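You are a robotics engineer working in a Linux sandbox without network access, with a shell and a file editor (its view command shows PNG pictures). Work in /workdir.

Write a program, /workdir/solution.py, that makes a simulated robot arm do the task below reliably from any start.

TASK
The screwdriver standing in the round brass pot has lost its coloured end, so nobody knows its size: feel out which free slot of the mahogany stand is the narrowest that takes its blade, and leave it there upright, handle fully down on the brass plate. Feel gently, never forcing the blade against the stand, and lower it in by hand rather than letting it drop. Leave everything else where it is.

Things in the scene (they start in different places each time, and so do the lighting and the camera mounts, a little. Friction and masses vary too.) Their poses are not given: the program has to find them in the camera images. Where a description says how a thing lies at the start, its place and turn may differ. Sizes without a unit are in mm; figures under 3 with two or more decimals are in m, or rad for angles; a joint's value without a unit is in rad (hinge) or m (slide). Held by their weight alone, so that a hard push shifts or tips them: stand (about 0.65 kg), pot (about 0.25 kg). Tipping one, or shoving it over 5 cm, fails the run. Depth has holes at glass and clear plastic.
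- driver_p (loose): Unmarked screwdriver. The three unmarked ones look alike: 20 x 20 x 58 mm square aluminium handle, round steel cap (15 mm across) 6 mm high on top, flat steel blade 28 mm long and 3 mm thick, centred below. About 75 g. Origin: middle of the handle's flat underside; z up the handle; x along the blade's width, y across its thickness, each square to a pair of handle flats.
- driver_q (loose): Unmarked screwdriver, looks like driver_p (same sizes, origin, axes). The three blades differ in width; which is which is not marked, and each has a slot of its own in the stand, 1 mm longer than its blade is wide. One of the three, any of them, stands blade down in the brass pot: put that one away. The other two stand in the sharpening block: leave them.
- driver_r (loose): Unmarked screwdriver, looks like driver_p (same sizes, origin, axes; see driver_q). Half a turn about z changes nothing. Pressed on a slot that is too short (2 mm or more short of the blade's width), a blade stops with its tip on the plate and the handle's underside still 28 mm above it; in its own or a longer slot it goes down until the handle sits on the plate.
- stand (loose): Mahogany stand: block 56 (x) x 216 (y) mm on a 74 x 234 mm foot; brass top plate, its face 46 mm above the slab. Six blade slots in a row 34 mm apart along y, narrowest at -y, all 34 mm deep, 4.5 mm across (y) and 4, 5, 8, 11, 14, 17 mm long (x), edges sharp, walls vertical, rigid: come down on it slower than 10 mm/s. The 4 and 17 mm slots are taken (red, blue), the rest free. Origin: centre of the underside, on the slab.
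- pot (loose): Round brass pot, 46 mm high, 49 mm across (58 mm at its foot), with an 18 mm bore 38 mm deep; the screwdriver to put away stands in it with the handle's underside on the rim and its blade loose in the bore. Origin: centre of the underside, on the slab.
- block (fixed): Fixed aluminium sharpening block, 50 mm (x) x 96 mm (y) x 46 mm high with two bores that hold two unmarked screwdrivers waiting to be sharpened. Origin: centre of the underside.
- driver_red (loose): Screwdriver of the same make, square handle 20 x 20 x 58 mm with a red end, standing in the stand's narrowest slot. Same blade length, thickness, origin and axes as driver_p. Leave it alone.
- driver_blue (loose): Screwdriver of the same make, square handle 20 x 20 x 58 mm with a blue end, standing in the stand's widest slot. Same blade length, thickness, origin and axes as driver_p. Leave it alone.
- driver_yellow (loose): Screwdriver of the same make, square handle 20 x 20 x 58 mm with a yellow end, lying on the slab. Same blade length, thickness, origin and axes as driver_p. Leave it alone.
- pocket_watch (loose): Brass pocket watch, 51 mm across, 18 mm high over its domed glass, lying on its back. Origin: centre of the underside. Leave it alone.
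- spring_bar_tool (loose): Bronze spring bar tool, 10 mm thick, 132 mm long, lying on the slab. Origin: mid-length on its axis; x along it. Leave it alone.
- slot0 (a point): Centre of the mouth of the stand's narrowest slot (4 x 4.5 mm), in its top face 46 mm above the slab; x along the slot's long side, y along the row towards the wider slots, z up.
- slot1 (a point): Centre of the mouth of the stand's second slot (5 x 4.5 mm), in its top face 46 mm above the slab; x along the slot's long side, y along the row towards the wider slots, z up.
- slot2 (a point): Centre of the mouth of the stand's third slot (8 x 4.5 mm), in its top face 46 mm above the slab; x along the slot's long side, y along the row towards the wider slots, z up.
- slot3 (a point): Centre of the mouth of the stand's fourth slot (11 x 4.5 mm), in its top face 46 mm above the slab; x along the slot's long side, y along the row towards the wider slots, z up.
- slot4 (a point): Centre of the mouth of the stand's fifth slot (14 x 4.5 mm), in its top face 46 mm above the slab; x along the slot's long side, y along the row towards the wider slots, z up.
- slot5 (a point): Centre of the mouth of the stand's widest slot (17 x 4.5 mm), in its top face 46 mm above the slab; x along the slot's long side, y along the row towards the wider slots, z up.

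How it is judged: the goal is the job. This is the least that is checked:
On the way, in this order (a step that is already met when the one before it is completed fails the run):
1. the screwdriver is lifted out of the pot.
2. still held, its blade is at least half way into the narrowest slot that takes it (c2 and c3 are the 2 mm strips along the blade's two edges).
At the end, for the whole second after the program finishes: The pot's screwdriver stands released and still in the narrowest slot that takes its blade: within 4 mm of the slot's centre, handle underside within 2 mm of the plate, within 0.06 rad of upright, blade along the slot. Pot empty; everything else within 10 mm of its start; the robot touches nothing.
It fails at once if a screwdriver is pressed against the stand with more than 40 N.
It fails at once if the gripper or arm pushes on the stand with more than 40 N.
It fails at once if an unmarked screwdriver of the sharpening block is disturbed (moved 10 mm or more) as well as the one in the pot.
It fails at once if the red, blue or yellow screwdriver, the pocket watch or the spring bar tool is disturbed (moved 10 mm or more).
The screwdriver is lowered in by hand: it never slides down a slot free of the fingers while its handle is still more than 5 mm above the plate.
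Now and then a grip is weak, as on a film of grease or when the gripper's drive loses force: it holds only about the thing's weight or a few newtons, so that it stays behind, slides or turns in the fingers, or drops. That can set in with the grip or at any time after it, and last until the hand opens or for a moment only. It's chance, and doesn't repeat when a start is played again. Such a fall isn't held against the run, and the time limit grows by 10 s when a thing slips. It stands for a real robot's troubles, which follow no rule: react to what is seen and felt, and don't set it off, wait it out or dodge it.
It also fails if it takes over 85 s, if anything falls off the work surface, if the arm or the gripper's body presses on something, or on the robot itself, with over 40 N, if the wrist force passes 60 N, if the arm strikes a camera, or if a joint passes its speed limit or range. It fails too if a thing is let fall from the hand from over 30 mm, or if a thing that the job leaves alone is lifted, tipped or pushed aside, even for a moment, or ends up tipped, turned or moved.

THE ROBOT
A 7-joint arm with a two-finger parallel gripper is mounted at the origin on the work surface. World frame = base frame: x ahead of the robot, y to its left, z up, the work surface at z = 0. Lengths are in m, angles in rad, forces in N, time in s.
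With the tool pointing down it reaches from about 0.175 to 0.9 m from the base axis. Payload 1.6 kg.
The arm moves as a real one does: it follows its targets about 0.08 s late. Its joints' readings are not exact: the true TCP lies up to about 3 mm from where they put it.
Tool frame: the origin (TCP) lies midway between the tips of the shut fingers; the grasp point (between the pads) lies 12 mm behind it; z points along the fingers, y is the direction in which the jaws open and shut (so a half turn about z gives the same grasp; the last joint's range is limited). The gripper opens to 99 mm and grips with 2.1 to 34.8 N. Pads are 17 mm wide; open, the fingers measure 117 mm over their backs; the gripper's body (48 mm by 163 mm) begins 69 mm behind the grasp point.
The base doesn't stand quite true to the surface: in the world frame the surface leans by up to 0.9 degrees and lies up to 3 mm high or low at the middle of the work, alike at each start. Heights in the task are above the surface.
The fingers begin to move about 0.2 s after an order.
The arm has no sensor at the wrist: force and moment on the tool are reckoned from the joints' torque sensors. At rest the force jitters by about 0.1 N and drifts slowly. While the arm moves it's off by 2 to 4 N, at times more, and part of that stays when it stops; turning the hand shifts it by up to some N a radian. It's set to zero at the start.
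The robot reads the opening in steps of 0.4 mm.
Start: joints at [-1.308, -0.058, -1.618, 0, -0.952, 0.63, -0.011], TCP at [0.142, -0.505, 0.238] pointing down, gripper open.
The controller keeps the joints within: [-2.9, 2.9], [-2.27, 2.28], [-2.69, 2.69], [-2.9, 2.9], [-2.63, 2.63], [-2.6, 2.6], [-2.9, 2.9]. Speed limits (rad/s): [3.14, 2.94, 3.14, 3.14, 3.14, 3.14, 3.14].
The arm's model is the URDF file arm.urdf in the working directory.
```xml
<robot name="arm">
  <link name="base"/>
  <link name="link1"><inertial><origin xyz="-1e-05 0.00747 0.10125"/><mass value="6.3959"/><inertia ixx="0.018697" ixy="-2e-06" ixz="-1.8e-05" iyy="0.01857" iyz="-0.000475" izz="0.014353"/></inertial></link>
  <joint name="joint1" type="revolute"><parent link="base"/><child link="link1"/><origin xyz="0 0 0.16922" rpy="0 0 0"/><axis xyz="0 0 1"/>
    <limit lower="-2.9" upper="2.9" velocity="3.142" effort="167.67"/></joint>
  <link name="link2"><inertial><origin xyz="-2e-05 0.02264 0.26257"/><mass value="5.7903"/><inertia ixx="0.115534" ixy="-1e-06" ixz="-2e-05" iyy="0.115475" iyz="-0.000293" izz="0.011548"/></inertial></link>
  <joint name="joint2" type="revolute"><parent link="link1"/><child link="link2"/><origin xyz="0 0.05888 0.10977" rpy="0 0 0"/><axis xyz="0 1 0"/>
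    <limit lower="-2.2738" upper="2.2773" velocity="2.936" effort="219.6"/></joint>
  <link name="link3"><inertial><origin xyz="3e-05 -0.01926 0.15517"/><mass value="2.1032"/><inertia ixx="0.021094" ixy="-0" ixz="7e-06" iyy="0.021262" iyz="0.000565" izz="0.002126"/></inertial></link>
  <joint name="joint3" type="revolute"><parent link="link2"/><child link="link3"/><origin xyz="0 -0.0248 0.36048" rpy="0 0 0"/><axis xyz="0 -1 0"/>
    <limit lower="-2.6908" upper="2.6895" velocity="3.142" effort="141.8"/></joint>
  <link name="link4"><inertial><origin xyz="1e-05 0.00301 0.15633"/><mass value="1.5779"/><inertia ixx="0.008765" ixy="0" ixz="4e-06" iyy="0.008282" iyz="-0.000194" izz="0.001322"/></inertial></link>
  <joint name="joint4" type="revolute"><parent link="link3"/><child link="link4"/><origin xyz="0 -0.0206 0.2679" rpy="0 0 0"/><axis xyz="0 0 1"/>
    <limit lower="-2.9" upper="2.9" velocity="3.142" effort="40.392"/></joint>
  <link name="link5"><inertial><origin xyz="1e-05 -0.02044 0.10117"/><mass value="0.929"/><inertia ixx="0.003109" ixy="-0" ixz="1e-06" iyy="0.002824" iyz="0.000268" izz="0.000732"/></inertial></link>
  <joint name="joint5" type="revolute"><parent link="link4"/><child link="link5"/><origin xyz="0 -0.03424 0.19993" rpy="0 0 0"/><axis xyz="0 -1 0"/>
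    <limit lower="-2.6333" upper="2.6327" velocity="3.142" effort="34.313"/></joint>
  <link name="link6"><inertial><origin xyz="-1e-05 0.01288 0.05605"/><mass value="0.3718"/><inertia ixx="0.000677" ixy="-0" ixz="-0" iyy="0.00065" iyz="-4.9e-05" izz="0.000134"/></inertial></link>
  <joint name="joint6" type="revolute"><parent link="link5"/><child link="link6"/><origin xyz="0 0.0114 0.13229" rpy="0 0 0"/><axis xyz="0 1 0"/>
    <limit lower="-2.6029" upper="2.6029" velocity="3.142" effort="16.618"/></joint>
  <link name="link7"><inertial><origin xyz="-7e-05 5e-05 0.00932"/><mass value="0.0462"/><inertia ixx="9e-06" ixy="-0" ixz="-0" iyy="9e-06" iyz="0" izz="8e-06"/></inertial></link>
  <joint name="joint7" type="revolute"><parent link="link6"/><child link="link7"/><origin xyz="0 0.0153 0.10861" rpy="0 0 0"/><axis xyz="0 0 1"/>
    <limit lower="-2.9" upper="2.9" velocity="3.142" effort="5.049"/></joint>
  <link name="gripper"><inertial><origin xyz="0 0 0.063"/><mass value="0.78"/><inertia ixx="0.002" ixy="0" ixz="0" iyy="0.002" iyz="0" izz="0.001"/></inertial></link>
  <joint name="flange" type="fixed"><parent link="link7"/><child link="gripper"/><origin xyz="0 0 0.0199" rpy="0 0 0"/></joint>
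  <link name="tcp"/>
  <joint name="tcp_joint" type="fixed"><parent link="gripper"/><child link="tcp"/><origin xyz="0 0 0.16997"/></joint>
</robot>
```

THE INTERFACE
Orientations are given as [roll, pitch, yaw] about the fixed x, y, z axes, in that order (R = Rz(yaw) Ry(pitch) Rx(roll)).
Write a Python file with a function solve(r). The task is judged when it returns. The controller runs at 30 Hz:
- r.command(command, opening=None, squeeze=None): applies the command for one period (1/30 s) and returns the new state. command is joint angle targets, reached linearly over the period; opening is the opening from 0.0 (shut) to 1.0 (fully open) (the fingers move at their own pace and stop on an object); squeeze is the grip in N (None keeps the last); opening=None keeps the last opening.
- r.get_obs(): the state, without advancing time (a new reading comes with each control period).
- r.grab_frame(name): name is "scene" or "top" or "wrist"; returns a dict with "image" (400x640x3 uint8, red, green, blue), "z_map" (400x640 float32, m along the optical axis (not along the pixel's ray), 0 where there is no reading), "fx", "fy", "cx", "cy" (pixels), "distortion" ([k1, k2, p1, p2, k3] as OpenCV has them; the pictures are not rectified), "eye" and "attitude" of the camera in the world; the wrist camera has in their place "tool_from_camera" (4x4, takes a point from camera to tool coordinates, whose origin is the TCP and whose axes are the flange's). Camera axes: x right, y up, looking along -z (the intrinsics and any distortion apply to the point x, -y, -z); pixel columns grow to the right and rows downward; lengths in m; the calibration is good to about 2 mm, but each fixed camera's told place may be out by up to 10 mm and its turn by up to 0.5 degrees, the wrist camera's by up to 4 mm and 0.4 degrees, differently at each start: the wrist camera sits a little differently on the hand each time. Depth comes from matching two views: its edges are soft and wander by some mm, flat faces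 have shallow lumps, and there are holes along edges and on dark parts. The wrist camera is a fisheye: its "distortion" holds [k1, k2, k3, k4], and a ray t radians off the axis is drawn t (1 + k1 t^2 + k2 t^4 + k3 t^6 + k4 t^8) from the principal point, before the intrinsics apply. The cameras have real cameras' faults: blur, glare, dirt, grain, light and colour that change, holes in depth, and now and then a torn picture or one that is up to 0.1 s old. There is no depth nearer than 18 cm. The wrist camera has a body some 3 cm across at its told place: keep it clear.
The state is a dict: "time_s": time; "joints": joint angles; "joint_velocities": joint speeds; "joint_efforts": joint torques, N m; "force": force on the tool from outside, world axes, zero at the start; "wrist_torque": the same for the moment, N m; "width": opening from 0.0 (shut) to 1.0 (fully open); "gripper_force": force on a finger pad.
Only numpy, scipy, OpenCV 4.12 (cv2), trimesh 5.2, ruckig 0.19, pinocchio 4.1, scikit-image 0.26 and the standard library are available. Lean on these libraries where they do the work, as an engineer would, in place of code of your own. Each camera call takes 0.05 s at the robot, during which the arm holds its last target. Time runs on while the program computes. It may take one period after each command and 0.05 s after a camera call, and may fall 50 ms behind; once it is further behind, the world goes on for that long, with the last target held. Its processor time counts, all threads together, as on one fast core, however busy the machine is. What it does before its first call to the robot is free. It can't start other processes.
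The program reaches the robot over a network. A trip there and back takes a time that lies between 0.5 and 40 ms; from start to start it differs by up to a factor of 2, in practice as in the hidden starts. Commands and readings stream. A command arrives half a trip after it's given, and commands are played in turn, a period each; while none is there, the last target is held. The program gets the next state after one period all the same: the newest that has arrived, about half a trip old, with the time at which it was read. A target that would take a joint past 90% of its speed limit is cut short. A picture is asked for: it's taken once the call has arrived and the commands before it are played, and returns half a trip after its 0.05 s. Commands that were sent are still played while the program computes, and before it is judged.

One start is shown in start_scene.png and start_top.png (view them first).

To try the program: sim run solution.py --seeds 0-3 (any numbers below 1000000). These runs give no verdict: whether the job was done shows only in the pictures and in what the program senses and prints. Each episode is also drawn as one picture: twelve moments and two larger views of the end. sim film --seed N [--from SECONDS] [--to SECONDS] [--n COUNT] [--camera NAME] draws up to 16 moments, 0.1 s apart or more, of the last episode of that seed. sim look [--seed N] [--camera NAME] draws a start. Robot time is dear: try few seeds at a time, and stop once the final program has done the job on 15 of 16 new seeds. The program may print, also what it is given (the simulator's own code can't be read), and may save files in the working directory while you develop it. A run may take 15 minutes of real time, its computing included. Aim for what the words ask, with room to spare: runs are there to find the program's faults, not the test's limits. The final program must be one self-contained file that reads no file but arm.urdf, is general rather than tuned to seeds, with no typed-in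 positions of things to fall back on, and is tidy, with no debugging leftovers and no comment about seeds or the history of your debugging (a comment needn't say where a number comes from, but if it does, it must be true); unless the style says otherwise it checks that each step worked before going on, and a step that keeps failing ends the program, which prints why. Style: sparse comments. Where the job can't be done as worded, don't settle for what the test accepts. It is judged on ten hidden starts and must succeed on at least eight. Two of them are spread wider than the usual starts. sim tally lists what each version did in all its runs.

View /workdir/start_scene.png

View /workdir/start_top.png

```bash
cd /workdir; ls -la; sim --help; sim run --help; sim film --help; sim look --help; nproc; python -V
```

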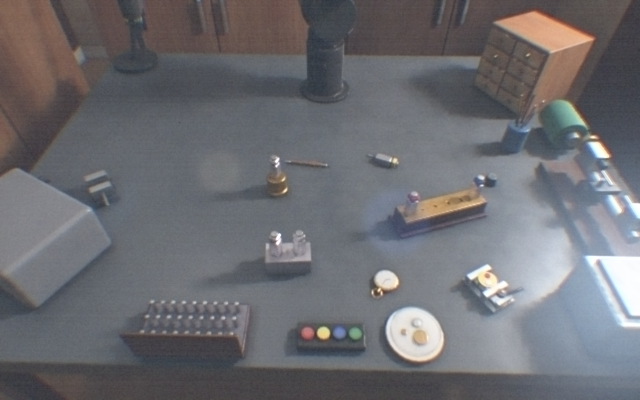

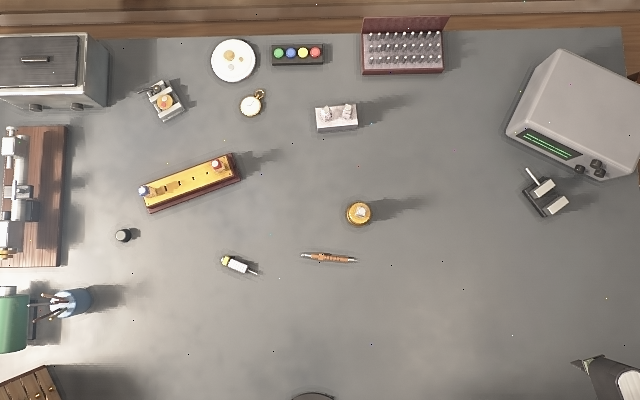

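```text
total 604
drwxr-xr-x  3 agent agent   4096 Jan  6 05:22 .
drwxr-xr-x 23 root  root    4096 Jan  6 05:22 ..
-rw-r--r--  1 agent agent   3472 Jan  1  1970 arm.urdf
drwxr-xr-x  2 agent agent   4096 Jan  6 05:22 pics
-rw-r--r--  1 agent agent 311157 Jan  1  1970 start_scene.png
-rw-r--r--  1 agent agent 287681 Jan  1  1970 start_top.png
usage: sim [-h] {run,look,film,tally} ...

positional arguments:
  {run,look,film,tally}

options:
  -h, --help            show this help message and exit
usage: sim run [-h] [--seeds SEEDS] [--film] program

positional arguments:
  program

options:
  -h, --help     show this help message and exit
  --seeds SEEDS
  --film
usage: sim film [-h] [--seed SEED] [--from START] [--to STOP] [--n N]
                [--camera CAMERA]

options:
  -h, --help       show this help message and exit
  --seed SEED
  --from START
  --to STOP
  --n N
  --camera CAMERA
usage: sim look [-h] [--seed SEED] [--camera CAMERA]

options:
  -h, --help       show this help message and exit
  --seed SEED
  --camera CAMERA
4
Python 3.13.15
```

```bash
cd /workdir; for s in 1 2 3 4 5 6; do sim look --seed $s --camera top; done; sim look --seed 1 --camera wrist; sim look --seed 1; ls pics; sim tally
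```

```text
picture: /workdir/pics/look_1.png
picture: /workdir/pics/look_2.png
picture: /workdir/pics/look_3.png
picture: /workdir/pics/look_4.png
picture: /workdir/pics/look_5.png
picture: /workdir/pics/look_6.png
picture: /workdir/pics/look_7.png
picture: /workdir/pics/look_8.png
look_1.png
look_2.png
look_3.png
look_4.png
look_5.png
look_6.png
look_7.png
look_8.png
no runs yet
```

```bash
cd /workdir; python -c "
import cv2,numpy as np
I=[cv2.imread(f'pics/look_{i}.png') for i in range(1,9)]
print([i.shape for i in I])
I=[cv2.resize(i,(640,400)) for i in I]
cv2.imwrite('m.png',np.vstack([np.hstack(I[i:i+2]) for i in range(0,8,2)]))"
```

View /workdir/m.png

```text
[(400, 640, 3), (400, 640, 3), (400, 640, 3), (400, 640, 3), (400, 640, 3), (400, 640, 3), (400, 640, 3), (400, 640, 3)]
```

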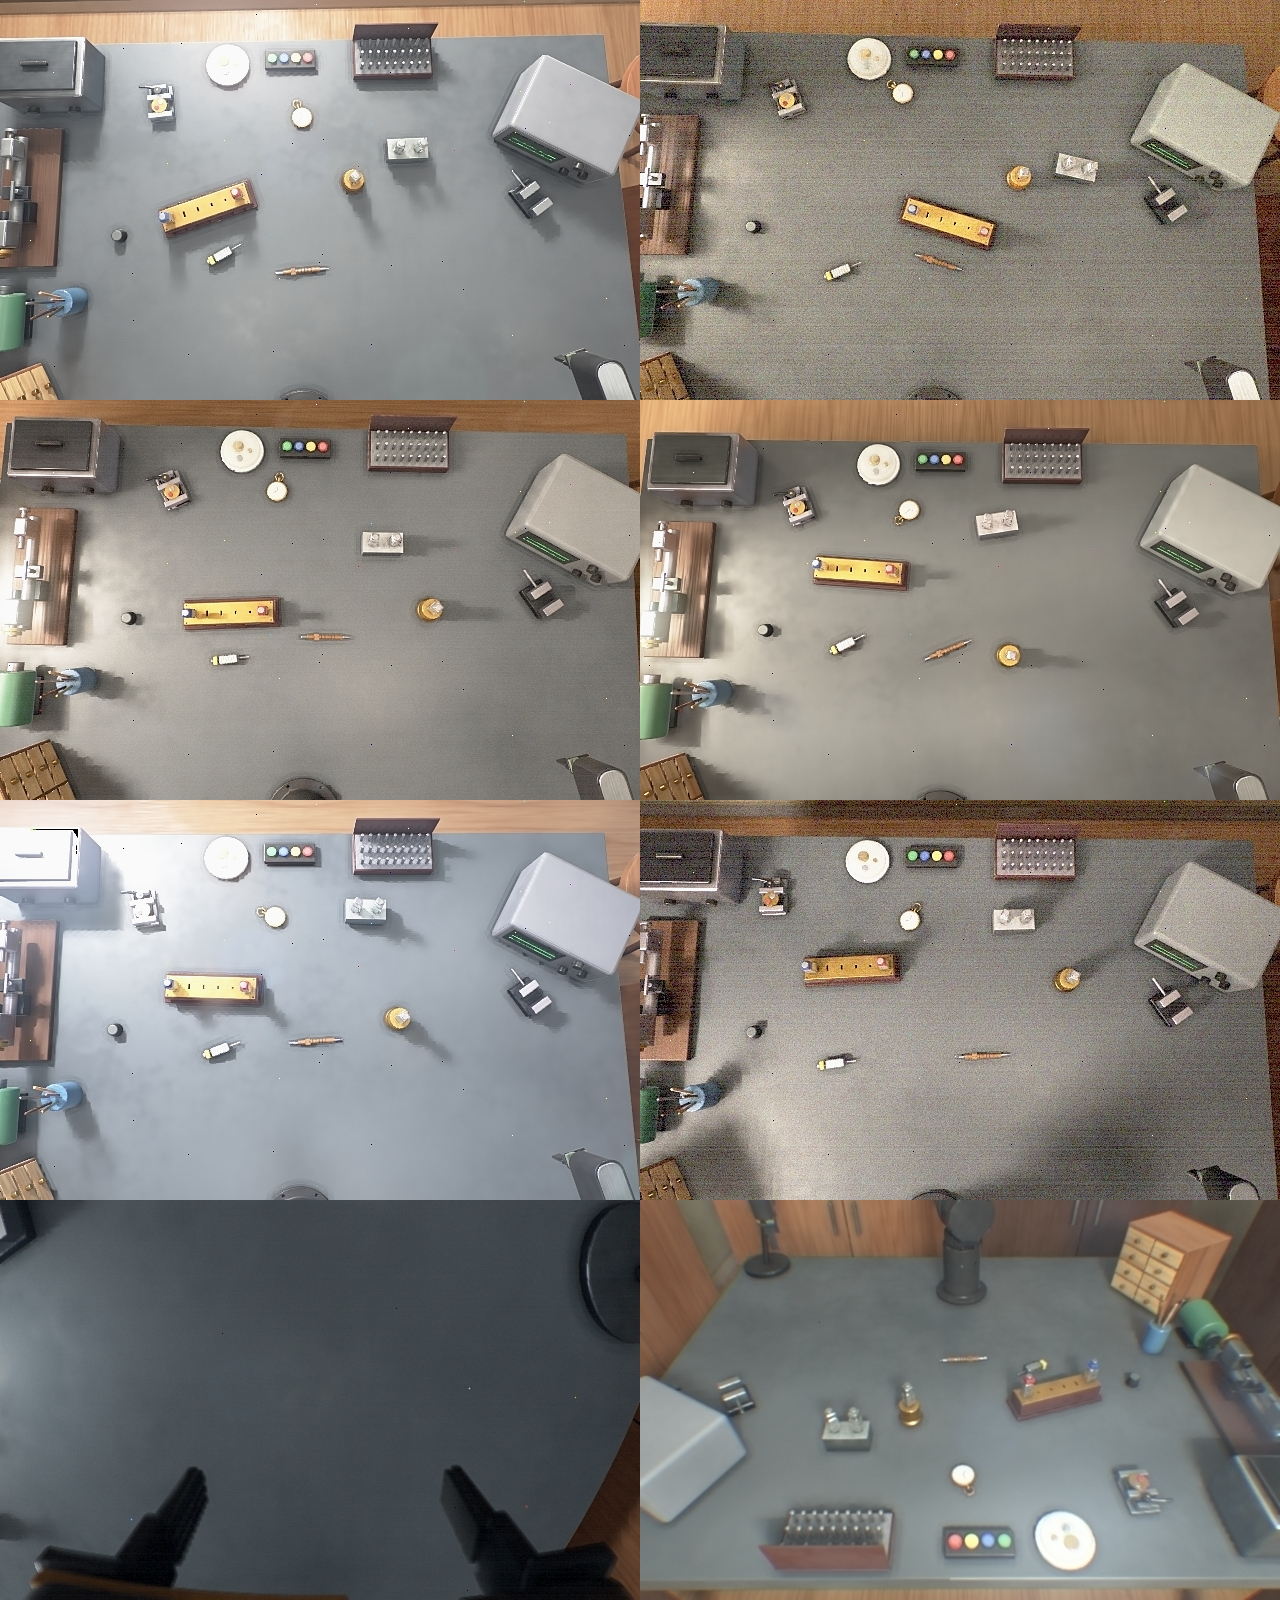

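```bash
cd /workdir; mkdir -p dev data; cat > dev/p0.py <<'E'
import numpy as np, pinocchio as pin, pickle, time, os
from scipy.spatial.transform import Rotation as Rot
M=pin.buildModelFromUrdf('arm.urdf');D=M.createData();F=M.getFrameId('tcp')
def fk(q):
    pin.framesForwardKinematics(M,D,q);return D.oMf[F].homogeneous.copy()
def ik(T,q):
    q=q.copy()
    for i in range(30):
        C=fk(q);e=np.r_[T[:3,3]-C[:3,3],pin.log3(T[:3,:3]@C[:3,:3].T)]
        if np.abs(e).max()<1e-7:break
        J=pin.computeFrameJacobian(M,D,q,F,pin.LOCAL_WORLD_ALIGNED)
        q+=J.T@np.linalg.solve(J@J.T+1e-6*np.eye(6),e)
    return q
def solve(r):
    o=r.get_obs();print(o);q=np.array(o['joints']);out={'log':[]}
    T0=fk(q);print(T0)
    for n in('scene','top','wrist'):
        f=r.grab_frame(n);out[n]=f;print(n,{k:v for k,v in f.items() if k not in('image','z_map')})
    def go(T1,dur,rest=10):
        nonlocal q
        A=fk(q);w=pin.log3(T1[:3,:3]@A[:3,:3].T);n=int(dur*30)
        for i in range(1,n+1+rest):
            s=min(i/n,1);s=s**3*(10-15*s+6*s*s);T=np.eye(4);T[:3,3]=A[:3,3]+s*(T1[:3,3]-A[:3,3]);T[:3,:3]=pin.exp3(w*s)@A[:3,:3]
            q=ik(T,q);o=r.command(q);out['log'].append((q.copy(),o))
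    T=T0.copy();T[:3,:3]=Rot.from_euler('z',1.3).as_matrix()@T0[:3,:3];T[:3,3]=[.42,0,.25]
    go(T,2.5)
    out['w1']=r.grab_frame('wrist');out['q1']=r.get_obs()['joints'];out['s1']=r.grab_frame('scene');out['t1']=r.grab_frame('top');print(q,fk(q))
    for d in([0,0,-.01],[0,0,.01],[.003,0,0],[-.003,0,0],[0,.003,0],[0,-.003,0]):
        T[:3,3]+=d;go(T,1.2,12)
    pickle.dump(out,open(f'data/p0_{len(os.listdir("data"))}.pkl','wb'))
E
sim run dev/p0.py --seeds 0-1; ls data
```

```text
seed 0: ran (14.11 s)
  peaks (forces smoothed over 0.04 s; joint_speed as a share of its limit): {'wrist_N': 0.45, 'joint_speed': 0.36}
  printed:
    {'time_s': 0.0, 'joints': array([-1.30831774e+00, -5.75992683e-02, -1.61768675e+00,  6.68203492e-05,
           -9.51945520e-01,  6.29753398e-01, -1.12688426e-02]), 'joint_velocities': array([-1.59810383e-03, -6.88855961e-04, -4.75586833e-04, -1.01086260e-05,
           -1.70616641e-04,  2.24867798e-03,  2.11738924e-04]), 'joint_efforts': array([  0.03586237, -20.81836757,  22.31860333,  -0.54592733,
             1.43941518,   0.02956853,   0.03181794]), 'force': array([0., 0., 0.]), 'wrist_torque': array([-0.0015593 , -0.00100861, -0.00234543]), 'gripper_force': 0.0, 'width': 1.0007566585956418}
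    [[-2.70341920e-01  9.62764377e-01  1.42565929e-05  1.41957153e-01]
     [ 9.62764358e-01  2.70341911e-01  2.04443844e-04 -5.05358618e-01]
     [ 1.92977096e-04  6.89954809e-05 -9.99999979e-01  2.38473247e-01]
     [ 0.00000000e+00  0.00000000e+00  0.00000000e+00  1.00000000e+00]]
    scene {'fx': 407.77777777777777, 'fy': 407.77777777777777, 'cx': 314.9444444444444, 'cy': 199.94444444444446, 'distortion': array([0.0083, 0.    , 0.    , 0.    , 0.    ]), 'eye': array([ 1.22071243, -0.00369898,  0.77386247]), 'attitude': array([7.44322831e-01, 1.57131910e-03, 1.61069475e+00])}
    top {'fx': 493.37, 'fy': 493.37, 'cx': 316.42, 'cy': 177.2, 'distortion': array([0., 0., 0., 0., 0.]), 'eye': array([ 0.41082666, -0.03206376,  1.18924386]), 'attitude': array([ 0.14591711, -0.01171251, -1.58097513])}
    wrist {'fx': 419.3, 'fy': 419.0, 'cx': 319.5, 'cy': 199.5, 'distortion': array([-0.012,  0.   ,  0.   ,  0.   ]), 'tool_from_camera': array([[-4.58567895e-05, -9.50389496e-01, -3.11062379e-01,
            -8.47064208e-02],
           [-9.99999440e-01,  3.72523114e-04, -9.90750768e-04,
             4.55929163e-03],
           [ 1.05747705e-03,  3.11062159e-01, -9.50388981e-01,
            -1.48603844e-01],
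           [ 0.00000000e+00,  0.00000000e+00,  0.00000000e+00,
             1.00000000e+00]])}
    [-1.42082240e-02 -3.36958744e-01 -1.82305407e+00  6.59113895e-05
     -1.07055593e+00  5.85135531e-01 -1.71544708e-02] [[-9.99995625e-01 -2.95181836e-03 -1.93179889e-04  4.20000000e-01]
     [-2.95183162e-03  9.99995641e-01  6.84255717e-05  1.19738982e-10]
     [ 1.92977067e-04  6.89955068e-05 -9.99999979e-01  2.50000000e-01]
     [ 0.00000000e+00  0.00000000e+00  0.00000000e+00  1.00000000e+00]]
seed 1: ran (14.1 s)
  peaks (forces smoothed over 0.04 s; joint_speed as a share of its limit): {'wrist_N': 0.44, 'joint_speed': 0.36}
  printed:
    {'time_s': 0.0, 'joints': array([-1.30829767e+00, -5.75808759e-02, -1.61771473e+00,  4.68436109e-05,
           -9.51939850e-01,  6.29806483e-01, -1.13085109e-02]), 'joint_velocities': array([-1.39009426e-03, -1.60586121e-04,  2.23830205e-03,  1.22046581e-03,
            7.94017870e-06,  1.16894590e-03,  6.19267593e-04]), 'joint_efforts': array([  0.04050295, -20.78383728,  22.33520331,  -0.50482287,
             1.47017433,   0.04283059,   0.03127728]), 'force': array([0., 0., 0.]), 'wrist_torque': array([ 0.00231449, -0.00529545,  0.00156671]), 'gripper_force': 0.0, 'width': 1.0007566585956418}
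    [[-2.70399219e-01  9.62748286e-01 -2.93782793e-05  1.41952841e-01]
     [ 9.62748243e-01  2.70399216e-01  2.89843285e-04 -5.05333248e-01]
     [ 2.86989990e-04  5.00895112e-05 -9.99999958e-01  2.38448917e-01]
     [ 0.00000000e+00  0.00000000e+00  0.00000000e+00  1.00000000e+00]]
    scene {'fx': 407.77777777777777, 'fy': 407.77777777777777, 'cx': 314.9444444444444, 'cy': 199.94444444444446, 'distortion': array([0.0083, 0.    , 0.    , 0.    , 0.    ]), 'eye': array([ 1.22532026, -0.02437351,  0.73187474]), 'attitude': array([7.64973255e-01, 1.09486379e-03, 1.56756603e+00])}
    top {'fx': 493.37, 'fy': 493.37, 'cx': 316.42, 'cy': 177.2, 'distortion': array([0., 0., 0., 0., 0.]), 'eye': array([ 0.38833804, -0.01979983,  1.20695837]), 'attitude': array([ 0.15514812, -0.00369257, -1.59061795])}
    wrist {'fx': 419.3, 'fy': 419.0, 'cx': 319.5, 'cy': 199.5, 'distortion': array([-0.012,  0.   ,  0.   ,  0.   ]), 'tool_from_camera': array([[-4.58567895e-05, -9.50389496e-01, -3.11062379e-01,
            -8.47069590e-02],
           [-9.99999440e-01,  3.72523114e-04, -9.90750768e-04,
             4.56481989e-03],
           [ 1.05747705e-03,  3.11062159e-01, -9.50388981e-01,
            -1.48603397e-01],
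           [ 0.00000000e+00,  0.00000000e+00,  0.00000000e+00,
             1.00000000e+00]])}
    [-1.41879395e-02 -3.36879166e-01 -1.82299545e+00  4.53098077e-05
     -1.07053323e+00  5.85230944e-01 -1.71954518e-02] [[-9.99995425e-01 -3.01133927e-03 -2.87139497e-04  4.20000000e-01]
     [-3.01135352e-03  9.99995465e-01  4.92250837e-05  1.19743945e-10]
     [ 2.86989961e-04  5.00895370e-05 -9.99999958e-01  2.50000000e-01]
     [ 0.00000000e+00  0.00000000e+00  0.00000000e+00  1.00000000e+00]]
seed 0 drawn, picture: /workdir/pics/film_2_0.png
seed 1 drawn, picture: /workdir/pics/film_2_1.png
2 run
p0_0.pkl
p0_1.pkl
```

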